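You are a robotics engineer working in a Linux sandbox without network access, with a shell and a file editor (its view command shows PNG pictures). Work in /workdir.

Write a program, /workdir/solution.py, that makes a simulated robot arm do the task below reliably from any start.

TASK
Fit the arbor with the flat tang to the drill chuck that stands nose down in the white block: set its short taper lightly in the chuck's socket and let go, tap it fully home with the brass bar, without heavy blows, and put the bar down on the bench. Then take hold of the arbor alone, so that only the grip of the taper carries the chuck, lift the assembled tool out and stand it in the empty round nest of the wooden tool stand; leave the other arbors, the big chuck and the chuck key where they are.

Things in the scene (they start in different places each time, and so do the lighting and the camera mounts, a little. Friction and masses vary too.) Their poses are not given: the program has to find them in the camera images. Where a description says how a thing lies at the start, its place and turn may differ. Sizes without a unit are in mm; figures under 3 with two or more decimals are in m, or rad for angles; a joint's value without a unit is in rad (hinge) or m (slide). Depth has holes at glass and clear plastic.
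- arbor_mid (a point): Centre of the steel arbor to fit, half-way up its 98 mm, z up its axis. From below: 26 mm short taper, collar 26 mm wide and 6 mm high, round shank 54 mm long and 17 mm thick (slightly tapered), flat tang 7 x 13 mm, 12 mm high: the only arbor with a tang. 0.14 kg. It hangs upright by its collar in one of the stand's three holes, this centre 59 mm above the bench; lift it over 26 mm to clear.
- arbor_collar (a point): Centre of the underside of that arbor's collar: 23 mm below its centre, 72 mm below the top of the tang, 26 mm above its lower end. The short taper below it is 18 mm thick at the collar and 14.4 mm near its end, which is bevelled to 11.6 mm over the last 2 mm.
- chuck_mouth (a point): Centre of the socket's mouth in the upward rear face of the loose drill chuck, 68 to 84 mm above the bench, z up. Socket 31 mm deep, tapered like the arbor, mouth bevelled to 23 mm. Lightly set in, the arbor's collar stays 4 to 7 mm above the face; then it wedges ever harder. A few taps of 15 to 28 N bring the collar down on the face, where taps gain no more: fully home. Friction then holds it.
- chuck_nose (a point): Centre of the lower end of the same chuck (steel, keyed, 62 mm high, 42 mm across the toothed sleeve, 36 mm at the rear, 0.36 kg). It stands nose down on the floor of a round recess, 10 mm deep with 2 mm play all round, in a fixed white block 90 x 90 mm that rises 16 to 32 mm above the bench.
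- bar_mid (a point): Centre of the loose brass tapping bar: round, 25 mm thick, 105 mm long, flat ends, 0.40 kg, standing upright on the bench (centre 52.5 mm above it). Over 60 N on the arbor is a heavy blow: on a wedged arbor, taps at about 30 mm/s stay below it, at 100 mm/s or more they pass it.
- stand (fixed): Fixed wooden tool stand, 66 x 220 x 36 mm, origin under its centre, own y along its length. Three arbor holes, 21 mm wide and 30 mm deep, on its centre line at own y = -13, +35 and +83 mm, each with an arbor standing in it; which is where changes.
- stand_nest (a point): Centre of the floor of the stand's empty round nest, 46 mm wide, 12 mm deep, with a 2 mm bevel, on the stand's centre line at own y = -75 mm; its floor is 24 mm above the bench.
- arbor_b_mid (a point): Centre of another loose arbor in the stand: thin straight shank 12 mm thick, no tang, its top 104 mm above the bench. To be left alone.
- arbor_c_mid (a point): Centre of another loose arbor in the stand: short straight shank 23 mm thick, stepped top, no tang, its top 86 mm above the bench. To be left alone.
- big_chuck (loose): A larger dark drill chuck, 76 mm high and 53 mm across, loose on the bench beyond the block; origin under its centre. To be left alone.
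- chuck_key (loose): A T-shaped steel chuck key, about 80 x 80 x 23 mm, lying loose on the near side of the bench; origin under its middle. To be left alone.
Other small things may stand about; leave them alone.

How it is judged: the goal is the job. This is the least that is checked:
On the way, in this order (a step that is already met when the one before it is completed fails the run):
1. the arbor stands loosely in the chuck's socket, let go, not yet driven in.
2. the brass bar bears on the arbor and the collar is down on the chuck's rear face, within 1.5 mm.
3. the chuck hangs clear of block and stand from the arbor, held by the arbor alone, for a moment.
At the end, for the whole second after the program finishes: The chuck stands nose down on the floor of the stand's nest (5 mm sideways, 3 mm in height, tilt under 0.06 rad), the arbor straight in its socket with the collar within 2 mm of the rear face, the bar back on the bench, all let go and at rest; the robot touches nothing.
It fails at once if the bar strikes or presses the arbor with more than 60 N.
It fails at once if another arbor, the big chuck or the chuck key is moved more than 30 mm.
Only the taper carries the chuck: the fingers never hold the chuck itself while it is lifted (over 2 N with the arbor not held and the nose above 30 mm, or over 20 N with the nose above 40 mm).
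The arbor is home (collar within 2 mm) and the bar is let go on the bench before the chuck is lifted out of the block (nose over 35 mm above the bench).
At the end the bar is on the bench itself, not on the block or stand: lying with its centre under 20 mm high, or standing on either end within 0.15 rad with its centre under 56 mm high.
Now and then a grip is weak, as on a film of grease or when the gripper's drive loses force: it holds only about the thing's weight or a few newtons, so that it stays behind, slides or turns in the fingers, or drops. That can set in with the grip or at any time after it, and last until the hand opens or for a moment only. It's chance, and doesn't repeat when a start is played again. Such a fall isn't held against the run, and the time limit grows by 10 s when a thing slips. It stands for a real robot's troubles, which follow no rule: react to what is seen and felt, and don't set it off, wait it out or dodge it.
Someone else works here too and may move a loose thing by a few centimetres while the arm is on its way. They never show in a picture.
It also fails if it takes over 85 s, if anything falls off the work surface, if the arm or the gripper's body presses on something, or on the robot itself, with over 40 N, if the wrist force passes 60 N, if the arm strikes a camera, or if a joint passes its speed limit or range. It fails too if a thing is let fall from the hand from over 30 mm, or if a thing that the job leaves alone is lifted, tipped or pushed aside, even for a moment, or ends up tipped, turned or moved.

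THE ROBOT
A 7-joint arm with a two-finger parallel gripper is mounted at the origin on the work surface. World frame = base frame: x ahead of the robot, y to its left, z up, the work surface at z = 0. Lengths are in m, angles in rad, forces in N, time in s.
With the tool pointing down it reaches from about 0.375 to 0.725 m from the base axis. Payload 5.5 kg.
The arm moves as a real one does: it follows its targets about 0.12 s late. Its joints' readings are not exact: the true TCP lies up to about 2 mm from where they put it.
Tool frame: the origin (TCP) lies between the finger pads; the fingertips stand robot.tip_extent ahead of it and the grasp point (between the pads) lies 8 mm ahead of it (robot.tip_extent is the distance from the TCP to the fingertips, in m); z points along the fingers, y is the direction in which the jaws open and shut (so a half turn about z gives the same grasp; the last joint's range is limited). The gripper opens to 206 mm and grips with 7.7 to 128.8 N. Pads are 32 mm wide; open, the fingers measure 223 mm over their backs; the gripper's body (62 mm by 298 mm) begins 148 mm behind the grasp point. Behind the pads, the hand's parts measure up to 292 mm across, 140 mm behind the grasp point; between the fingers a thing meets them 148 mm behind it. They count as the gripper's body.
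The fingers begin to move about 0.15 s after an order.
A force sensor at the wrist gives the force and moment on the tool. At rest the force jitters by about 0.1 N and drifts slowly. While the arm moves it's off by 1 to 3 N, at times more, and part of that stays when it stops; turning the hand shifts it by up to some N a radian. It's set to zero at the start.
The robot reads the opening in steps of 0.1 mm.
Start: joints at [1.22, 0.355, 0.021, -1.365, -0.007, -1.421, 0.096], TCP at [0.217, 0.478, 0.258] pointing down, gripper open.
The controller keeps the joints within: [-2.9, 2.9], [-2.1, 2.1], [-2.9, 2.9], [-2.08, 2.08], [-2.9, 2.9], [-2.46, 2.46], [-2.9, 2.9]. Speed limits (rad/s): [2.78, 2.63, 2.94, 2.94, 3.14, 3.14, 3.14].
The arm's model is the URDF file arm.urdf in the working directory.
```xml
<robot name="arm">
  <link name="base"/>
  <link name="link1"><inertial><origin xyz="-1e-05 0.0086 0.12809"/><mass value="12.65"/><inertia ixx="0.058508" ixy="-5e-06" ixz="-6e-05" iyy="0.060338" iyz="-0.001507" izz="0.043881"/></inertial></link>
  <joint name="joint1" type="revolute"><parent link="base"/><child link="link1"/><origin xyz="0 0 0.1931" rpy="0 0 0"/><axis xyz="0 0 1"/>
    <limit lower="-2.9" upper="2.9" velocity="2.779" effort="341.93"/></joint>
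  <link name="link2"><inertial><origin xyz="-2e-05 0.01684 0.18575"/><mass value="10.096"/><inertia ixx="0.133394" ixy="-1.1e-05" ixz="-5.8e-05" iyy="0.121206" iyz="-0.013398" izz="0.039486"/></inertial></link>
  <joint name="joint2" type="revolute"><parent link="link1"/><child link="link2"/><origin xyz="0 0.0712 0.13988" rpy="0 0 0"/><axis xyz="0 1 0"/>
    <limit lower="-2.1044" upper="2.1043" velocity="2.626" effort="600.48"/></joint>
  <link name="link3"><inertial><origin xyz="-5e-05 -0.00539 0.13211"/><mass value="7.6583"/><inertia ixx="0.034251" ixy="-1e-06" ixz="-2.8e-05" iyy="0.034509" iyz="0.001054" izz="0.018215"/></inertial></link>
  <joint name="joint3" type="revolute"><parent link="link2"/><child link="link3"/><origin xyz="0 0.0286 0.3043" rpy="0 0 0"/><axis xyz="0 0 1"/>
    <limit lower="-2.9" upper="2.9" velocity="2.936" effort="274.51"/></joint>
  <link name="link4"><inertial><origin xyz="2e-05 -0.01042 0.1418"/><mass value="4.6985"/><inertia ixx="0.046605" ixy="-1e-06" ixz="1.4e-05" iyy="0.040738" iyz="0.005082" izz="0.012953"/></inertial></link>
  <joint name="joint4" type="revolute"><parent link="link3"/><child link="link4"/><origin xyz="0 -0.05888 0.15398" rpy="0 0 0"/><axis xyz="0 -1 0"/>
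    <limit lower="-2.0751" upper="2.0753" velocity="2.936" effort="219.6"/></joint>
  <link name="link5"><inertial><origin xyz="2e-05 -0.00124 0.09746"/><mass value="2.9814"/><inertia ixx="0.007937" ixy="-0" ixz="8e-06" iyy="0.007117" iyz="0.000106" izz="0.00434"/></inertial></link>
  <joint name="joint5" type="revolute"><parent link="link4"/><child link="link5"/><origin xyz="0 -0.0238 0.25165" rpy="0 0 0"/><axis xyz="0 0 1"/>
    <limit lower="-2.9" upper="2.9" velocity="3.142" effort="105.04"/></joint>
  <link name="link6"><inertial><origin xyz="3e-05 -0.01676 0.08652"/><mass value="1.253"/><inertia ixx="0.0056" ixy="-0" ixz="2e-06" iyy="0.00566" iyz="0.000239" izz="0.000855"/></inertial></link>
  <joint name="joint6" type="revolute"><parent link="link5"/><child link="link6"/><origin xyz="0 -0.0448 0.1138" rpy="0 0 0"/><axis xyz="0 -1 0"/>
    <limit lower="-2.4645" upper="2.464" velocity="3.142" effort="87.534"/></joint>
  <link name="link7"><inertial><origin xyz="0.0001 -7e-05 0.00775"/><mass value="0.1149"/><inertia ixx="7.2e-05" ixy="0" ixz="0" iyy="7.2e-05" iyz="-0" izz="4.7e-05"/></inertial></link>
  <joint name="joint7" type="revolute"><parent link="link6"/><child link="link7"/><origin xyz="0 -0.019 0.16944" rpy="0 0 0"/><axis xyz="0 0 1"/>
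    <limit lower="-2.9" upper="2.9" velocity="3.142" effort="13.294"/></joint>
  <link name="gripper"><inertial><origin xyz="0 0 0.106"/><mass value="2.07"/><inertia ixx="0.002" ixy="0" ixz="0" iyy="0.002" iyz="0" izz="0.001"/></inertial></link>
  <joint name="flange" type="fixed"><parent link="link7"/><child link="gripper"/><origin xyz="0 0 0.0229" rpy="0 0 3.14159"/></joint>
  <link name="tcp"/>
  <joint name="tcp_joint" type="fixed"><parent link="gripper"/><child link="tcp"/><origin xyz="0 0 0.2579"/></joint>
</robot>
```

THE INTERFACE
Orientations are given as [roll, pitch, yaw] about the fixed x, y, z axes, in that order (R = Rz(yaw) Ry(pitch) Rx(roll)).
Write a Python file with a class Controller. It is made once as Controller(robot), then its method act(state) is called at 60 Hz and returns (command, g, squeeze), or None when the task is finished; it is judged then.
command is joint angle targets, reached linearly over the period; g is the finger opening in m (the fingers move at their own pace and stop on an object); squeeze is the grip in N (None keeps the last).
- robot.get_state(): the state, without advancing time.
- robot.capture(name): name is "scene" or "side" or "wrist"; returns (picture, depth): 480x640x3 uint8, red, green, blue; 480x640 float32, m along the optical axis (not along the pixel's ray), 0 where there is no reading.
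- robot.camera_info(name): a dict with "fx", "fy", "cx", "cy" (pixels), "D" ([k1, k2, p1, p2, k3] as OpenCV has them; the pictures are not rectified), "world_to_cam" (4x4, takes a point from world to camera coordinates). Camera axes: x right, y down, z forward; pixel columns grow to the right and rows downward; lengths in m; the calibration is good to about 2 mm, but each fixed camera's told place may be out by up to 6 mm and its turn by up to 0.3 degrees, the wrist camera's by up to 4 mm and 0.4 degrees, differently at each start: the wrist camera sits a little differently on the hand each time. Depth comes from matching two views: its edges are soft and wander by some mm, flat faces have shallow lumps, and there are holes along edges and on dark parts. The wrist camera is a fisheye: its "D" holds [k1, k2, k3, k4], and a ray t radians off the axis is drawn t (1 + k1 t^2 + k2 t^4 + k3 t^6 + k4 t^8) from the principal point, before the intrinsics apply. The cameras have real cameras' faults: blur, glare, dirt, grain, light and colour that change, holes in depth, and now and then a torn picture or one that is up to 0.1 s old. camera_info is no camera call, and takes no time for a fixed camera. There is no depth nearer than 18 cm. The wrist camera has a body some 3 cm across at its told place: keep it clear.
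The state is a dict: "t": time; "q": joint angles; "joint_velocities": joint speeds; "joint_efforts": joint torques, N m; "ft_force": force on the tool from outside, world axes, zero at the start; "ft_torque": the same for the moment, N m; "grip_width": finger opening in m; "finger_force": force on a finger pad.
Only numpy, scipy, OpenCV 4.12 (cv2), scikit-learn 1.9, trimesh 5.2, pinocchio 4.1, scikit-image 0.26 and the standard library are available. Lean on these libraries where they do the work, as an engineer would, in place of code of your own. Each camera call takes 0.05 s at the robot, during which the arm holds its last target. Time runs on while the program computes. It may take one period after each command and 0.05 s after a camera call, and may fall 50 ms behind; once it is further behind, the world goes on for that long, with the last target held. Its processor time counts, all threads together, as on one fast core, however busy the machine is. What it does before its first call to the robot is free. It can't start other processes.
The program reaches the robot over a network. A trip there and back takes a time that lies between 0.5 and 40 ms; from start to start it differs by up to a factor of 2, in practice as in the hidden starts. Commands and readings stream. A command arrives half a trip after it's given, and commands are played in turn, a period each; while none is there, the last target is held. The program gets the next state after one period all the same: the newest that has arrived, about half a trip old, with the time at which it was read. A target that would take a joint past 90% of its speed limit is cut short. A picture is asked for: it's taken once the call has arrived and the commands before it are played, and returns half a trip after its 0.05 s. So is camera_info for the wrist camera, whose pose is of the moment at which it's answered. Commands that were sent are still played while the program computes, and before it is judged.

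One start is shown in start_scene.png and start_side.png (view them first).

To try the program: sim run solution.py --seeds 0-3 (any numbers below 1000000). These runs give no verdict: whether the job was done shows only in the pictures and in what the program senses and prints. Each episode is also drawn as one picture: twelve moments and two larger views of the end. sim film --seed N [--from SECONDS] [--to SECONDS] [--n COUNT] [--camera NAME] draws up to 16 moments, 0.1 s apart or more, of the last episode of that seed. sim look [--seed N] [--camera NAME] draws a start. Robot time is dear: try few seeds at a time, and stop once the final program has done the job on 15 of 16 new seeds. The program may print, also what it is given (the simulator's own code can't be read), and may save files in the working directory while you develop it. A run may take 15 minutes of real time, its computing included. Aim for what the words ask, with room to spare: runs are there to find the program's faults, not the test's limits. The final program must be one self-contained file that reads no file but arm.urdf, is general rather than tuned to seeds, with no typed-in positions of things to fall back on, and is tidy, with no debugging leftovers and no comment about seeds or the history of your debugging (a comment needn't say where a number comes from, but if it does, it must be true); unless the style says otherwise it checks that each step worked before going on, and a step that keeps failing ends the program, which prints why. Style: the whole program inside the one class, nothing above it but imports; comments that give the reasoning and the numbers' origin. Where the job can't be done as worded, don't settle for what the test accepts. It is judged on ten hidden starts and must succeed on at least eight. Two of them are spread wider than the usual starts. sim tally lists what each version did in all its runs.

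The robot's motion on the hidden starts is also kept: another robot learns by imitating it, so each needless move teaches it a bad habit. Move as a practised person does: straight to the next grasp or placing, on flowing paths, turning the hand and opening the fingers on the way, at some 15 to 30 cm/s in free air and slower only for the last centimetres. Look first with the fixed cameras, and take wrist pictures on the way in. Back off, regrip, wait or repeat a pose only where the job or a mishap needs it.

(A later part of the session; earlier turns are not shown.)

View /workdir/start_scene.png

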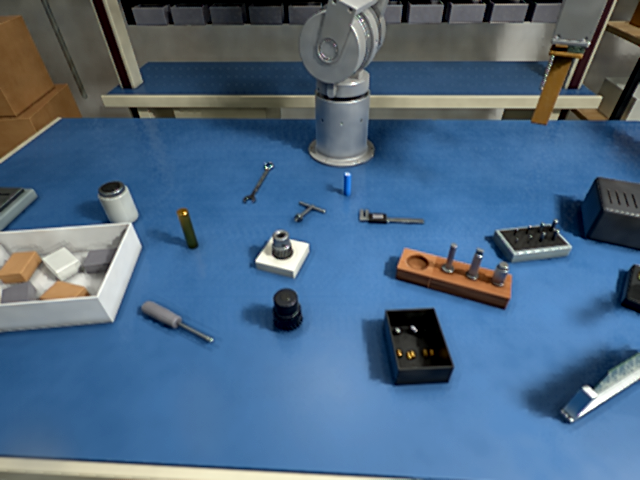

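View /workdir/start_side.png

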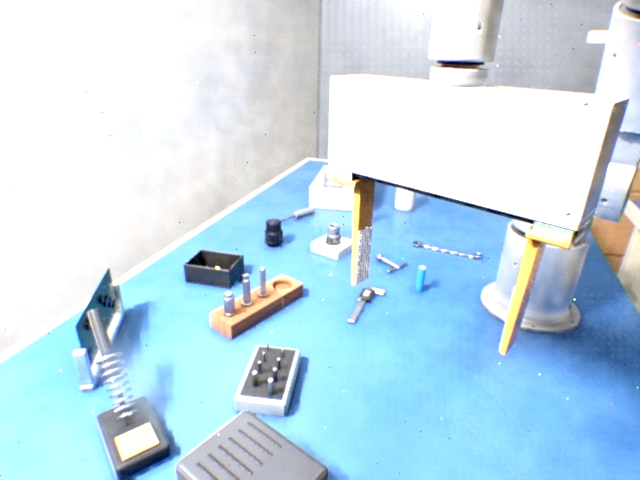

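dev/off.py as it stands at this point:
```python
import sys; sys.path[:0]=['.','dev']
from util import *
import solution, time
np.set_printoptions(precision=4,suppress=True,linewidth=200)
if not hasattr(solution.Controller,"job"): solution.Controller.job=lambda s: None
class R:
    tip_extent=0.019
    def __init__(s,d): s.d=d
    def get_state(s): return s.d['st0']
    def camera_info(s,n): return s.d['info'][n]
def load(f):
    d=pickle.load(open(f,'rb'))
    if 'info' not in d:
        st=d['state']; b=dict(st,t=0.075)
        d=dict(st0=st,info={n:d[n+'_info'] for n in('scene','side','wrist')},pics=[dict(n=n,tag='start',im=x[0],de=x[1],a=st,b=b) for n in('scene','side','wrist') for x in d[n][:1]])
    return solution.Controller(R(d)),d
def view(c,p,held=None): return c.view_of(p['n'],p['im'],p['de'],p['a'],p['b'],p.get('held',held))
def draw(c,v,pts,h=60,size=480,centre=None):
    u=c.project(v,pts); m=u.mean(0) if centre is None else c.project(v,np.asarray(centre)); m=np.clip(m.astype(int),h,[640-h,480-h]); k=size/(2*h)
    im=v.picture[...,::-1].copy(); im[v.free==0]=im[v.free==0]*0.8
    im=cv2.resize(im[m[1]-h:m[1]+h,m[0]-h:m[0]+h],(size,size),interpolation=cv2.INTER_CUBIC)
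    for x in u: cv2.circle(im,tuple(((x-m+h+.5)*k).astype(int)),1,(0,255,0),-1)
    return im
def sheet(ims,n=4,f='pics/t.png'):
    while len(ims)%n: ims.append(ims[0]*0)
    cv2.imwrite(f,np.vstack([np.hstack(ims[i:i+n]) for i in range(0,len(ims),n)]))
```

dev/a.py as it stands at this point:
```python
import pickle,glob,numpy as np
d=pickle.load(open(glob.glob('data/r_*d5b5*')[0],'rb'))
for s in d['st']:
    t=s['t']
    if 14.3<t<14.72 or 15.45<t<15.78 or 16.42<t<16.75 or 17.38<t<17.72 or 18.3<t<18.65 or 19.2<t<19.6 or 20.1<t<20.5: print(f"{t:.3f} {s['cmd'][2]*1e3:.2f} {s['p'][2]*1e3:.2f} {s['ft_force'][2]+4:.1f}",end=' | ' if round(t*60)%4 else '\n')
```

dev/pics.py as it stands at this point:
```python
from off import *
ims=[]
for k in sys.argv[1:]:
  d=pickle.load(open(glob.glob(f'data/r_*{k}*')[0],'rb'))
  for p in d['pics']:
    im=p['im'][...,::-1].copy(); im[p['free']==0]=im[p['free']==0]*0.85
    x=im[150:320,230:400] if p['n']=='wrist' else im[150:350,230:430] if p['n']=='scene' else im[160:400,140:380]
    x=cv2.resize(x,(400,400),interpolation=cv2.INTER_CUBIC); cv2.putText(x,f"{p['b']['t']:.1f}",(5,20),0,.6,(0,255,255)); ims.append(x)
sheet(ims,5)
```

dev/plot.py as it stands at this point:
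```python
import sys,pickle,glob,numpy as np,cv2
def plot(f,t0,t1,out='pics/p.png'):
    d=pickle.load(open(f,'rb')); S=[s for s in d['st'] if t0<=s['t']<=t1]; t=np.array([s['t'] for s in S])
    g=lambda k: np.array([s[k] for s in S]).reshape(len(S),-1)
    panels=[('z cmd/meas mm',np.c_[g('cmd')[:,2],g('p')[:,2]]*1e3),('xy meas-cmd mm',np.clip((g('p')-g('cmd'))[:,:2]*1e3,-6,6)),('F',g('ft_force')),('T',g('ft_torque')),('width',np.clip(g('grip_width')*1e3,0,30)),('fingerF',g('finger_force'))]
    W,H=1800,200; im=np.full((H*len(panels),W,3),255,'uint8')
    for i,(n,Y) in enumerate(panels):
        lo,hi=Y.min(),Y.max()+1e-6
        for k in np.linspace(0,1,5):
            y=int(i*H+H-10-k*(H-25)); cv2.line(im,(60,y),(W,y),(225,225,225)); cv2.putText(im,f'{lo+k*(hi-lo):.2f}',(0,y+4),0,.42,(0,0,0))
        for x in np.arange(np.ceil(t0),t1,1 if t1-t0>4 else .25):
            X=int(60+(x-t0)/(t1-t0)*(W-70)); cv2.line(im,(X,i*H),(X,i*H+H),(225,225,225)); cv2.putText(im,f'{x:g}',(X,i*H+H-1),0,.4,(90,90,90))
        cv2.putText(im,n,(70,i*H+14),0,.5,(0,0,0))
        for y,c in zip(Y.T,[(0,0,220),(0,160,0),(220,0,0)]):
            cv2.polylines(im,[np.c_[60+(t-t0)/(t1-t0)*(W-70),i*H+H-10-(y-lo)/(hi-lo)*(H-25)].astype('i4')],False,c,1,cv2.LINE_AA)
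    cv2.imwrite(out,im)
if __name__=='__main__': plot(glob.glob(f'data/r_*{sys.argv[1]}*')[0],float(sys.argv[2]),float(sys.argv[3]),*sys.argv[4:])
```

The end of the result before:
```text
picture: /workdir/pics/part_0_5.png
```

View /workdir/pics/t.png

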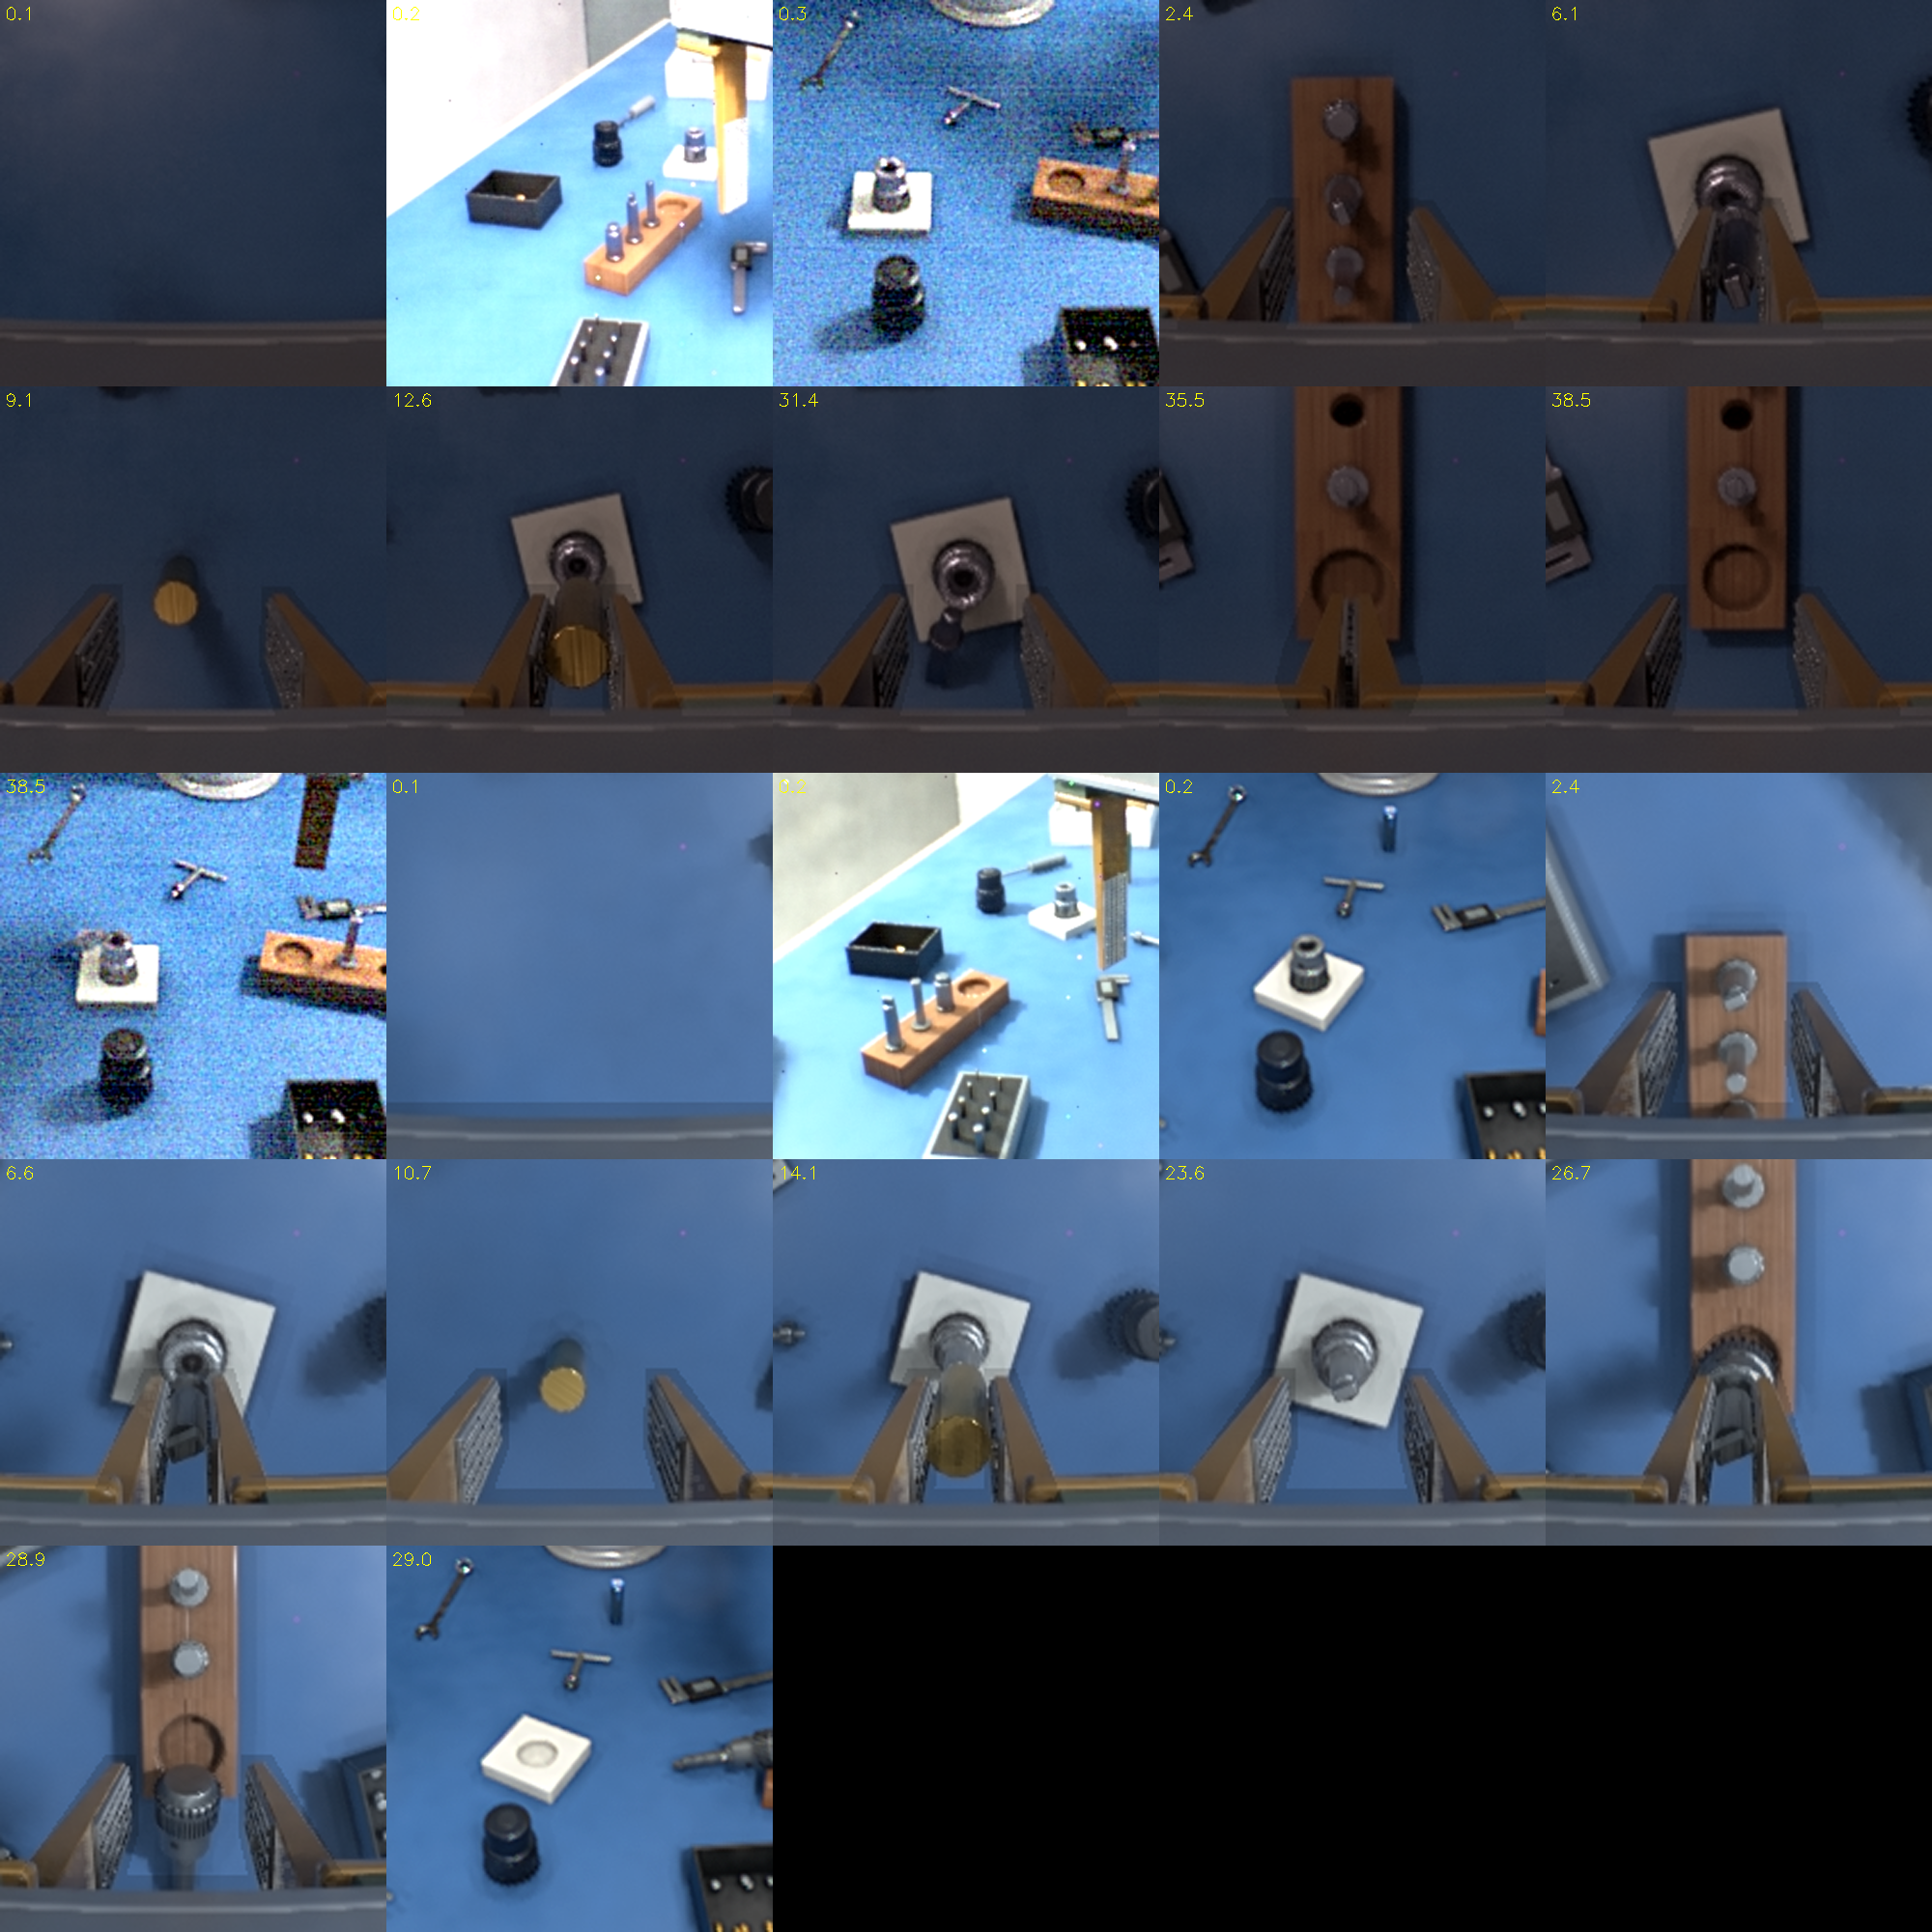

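```bash
cd /workdir; cat > dev/a.py <<'E'
from off import *
ims=[]
for k in ['d5b5','c922','d7ce','a7fe']:
    c,d=load(glob.glob(f'data/r_*{k}*')[0])
    for p in d['pics']:
        if p['n']!='wrist' or not 0.01<p['b']['grip_width']<0.03 or p['b']['t']<5: continue
        c.mount=p['mount']; v=view(c,p); v.pose=c.mount.copy()
        vv,uu=np.mgrid[200:305,300:330].reshape(2,-1); m=v.depth[vv,uu]>0; P=c.lift(v,uu[m],vv[m])
        P=P[abs(P[:,1])<0.003]
        im=np.full((640,320,3),255,'uint8')
        for x in range(-40,41,10): cv2.line(im,(160+x*4,0),(160+x*4,640),(220,220,220))
        for z in range(-60,101,10): cv2.line(im,(0,240+z*4),(320,240+z*4),(220,220,220) if z else (0,0,0))
        for q in P: cv2.circle(im,(int(160+q[0]*4000),int(240+q[2]*4000)),1,(0,0,200),-1)
        cv2.putText(im,f"{k} {p['b']['t']:.1f}",(5,20),0,.6,(0,0,0)); ims.append(im)
sheet(ims,6)
E
python3 dev/a.py
```

View /workdir/pics/t.png

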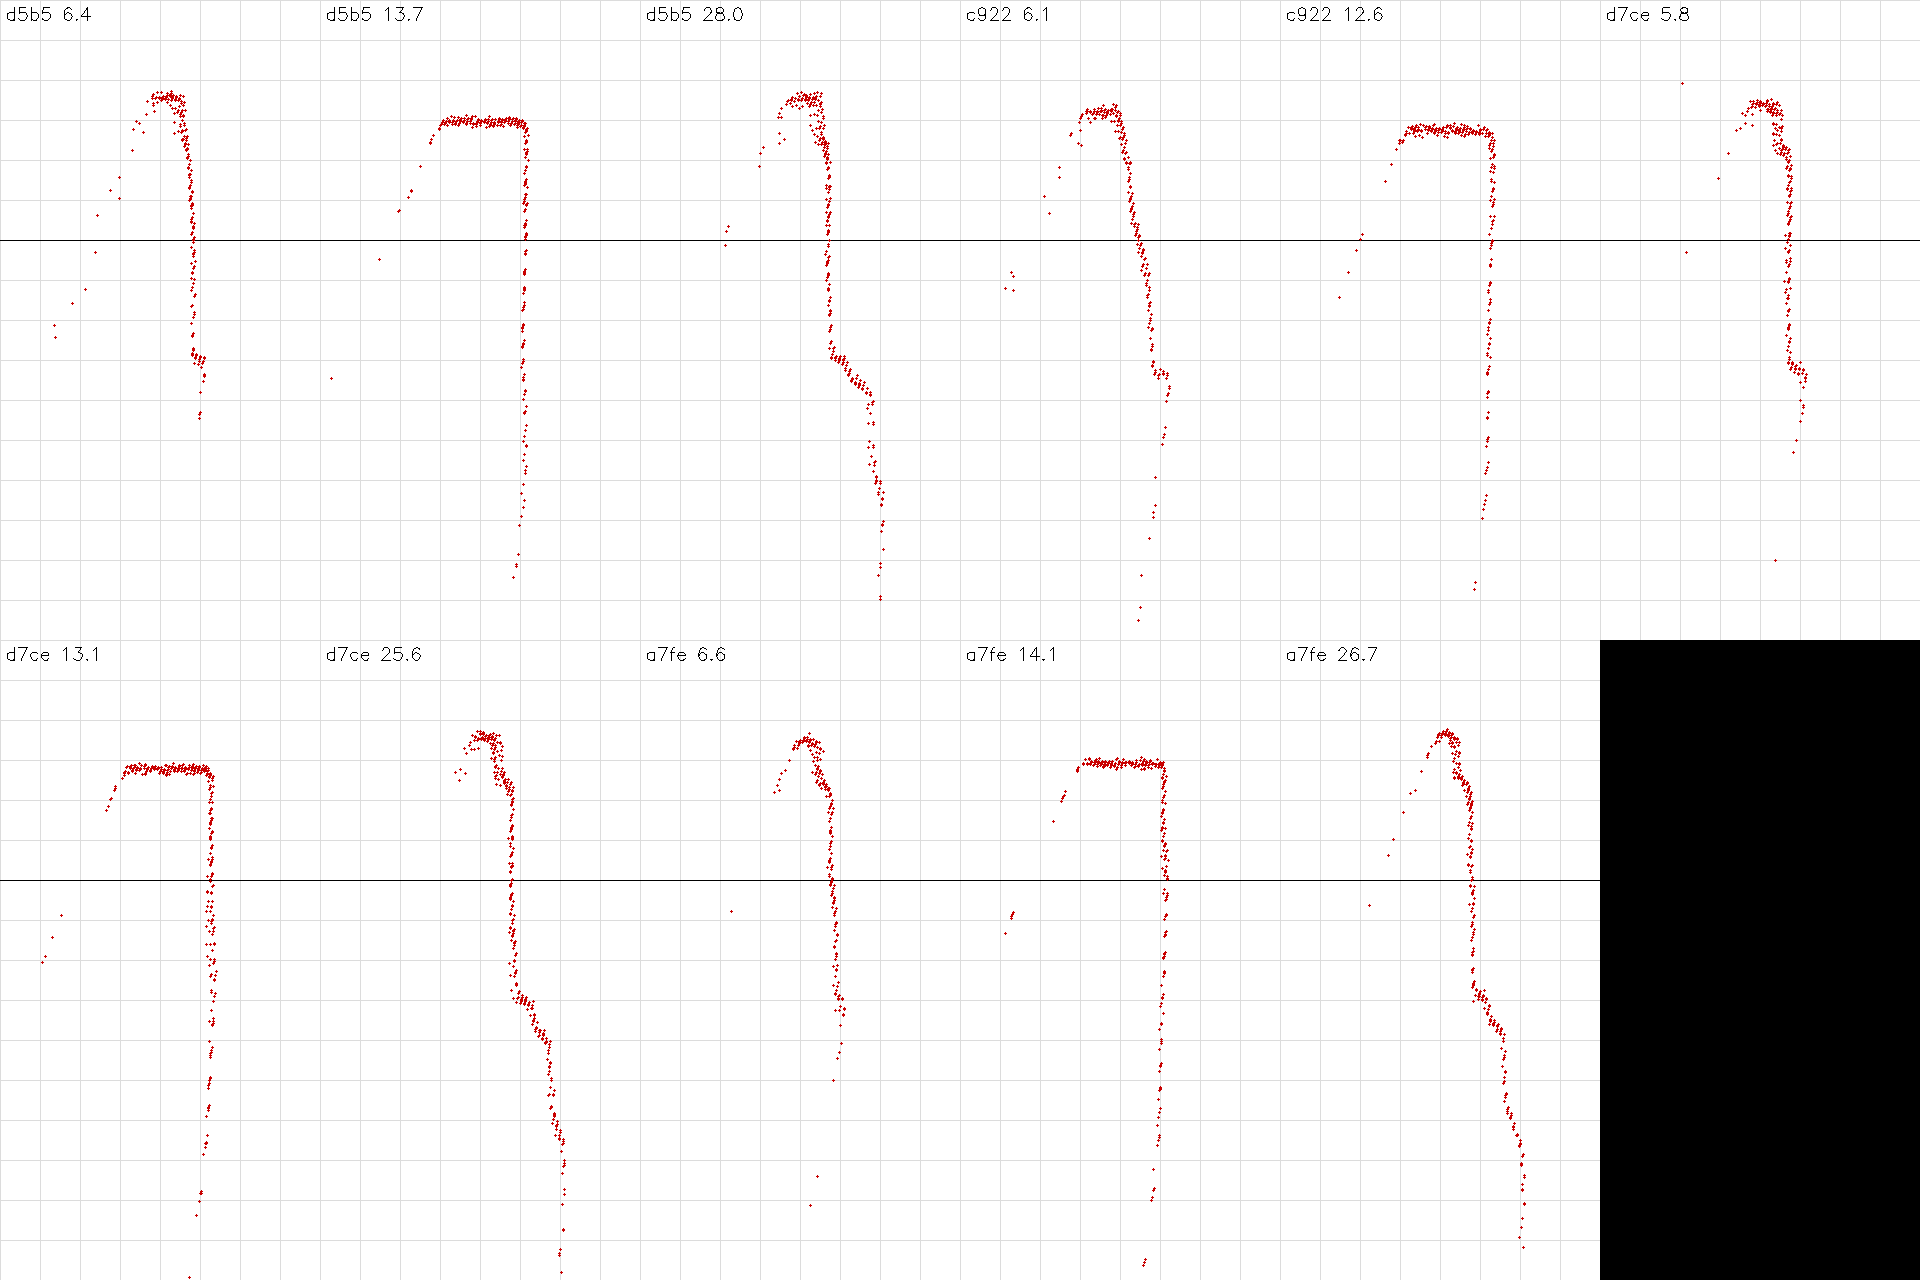

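```bash
cd /workdir; cat > dev/fz.py <<'E'
import pickle,glob,numpy as np,cv2,sys
sys.path.insert(0,'dev')
from plot import read
ims=[]
for k in sys.argv[1:]:
    d=read(k)
    ts=[t for t,a in d['notes'] if a[0]=='tap']
    if not ts: continue
    S=[s for s in d['st'] if ts[0]-1.6<s['t']<ts[-1]+0.1]
    z=np.array([s['p'][2] for s in S])*1e3; F=np.array([s['ft_force'][2] for s in S]); F-=np.percentile(F,20)
    im=np.full((500,900,3),255,'uint8'); z0=z.min()-0.3
    for x in range(10): cv2.line(im,(880-x*100,0),(880-x*100,500),(220,220,220))
    for f in range(0,70,10): cv2.line(im,(0,470-f*7),(900,470-f*7),(220,220,220)); cv2.putText(im,str(f),(0,470-f*7),0,.5,(0,0,0))
    p=np.c_[880-(z-z0)*100,470-F*7].astype('i4'); cv2.polylines(im,[p],False,(0,0,200),1,cv2.LINE_AA)
    for q in p: cv2.circle(im,tuple(q),2,(0,0,0),-1)
    cv2.putText(im,k,(50,20),0,.6,(0,0,0)); ims.append(im)
if len(ims)%2: ims.append(ims[0]*0)
cv2.imwrite('pics/p.png',np.vstack([np.hstack(ims[i:i+2]) for i in range(0,len(ims),2)]))
E
python3 - <<'E'
s=open('/workdir/dev/plot.py').read()
s=s.replace("def plot(f,t0,t1,out='pics/p.png'):\n    d=pickle.load(open(f,'rb'));","""def read(k):
    f=open(glob.glob(f'data/r_*{k}*')[0],'rb'); d=pickle.load(f)
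    while True:
        try: key,x=pickle.load(f)
        except Exception: return d
        d[key]+=x
def plot(f,t0,t1,out='pics/p.png'):
    d=read(f);""").replace("plot(glob.glob(f'data/r_*{sys.argv[1]}*')[0],","plot(sys.argv[1],")
open('/workdir/dev/plot.py','w').write(s)
E
python3 dev/fz.py d5b5 d7ce a7fe; python3 dev/plot.py d7ce 5.5 12 pics/p2.png
```

View /workdir/pics/p.png

View /workdir/pics/p2.png

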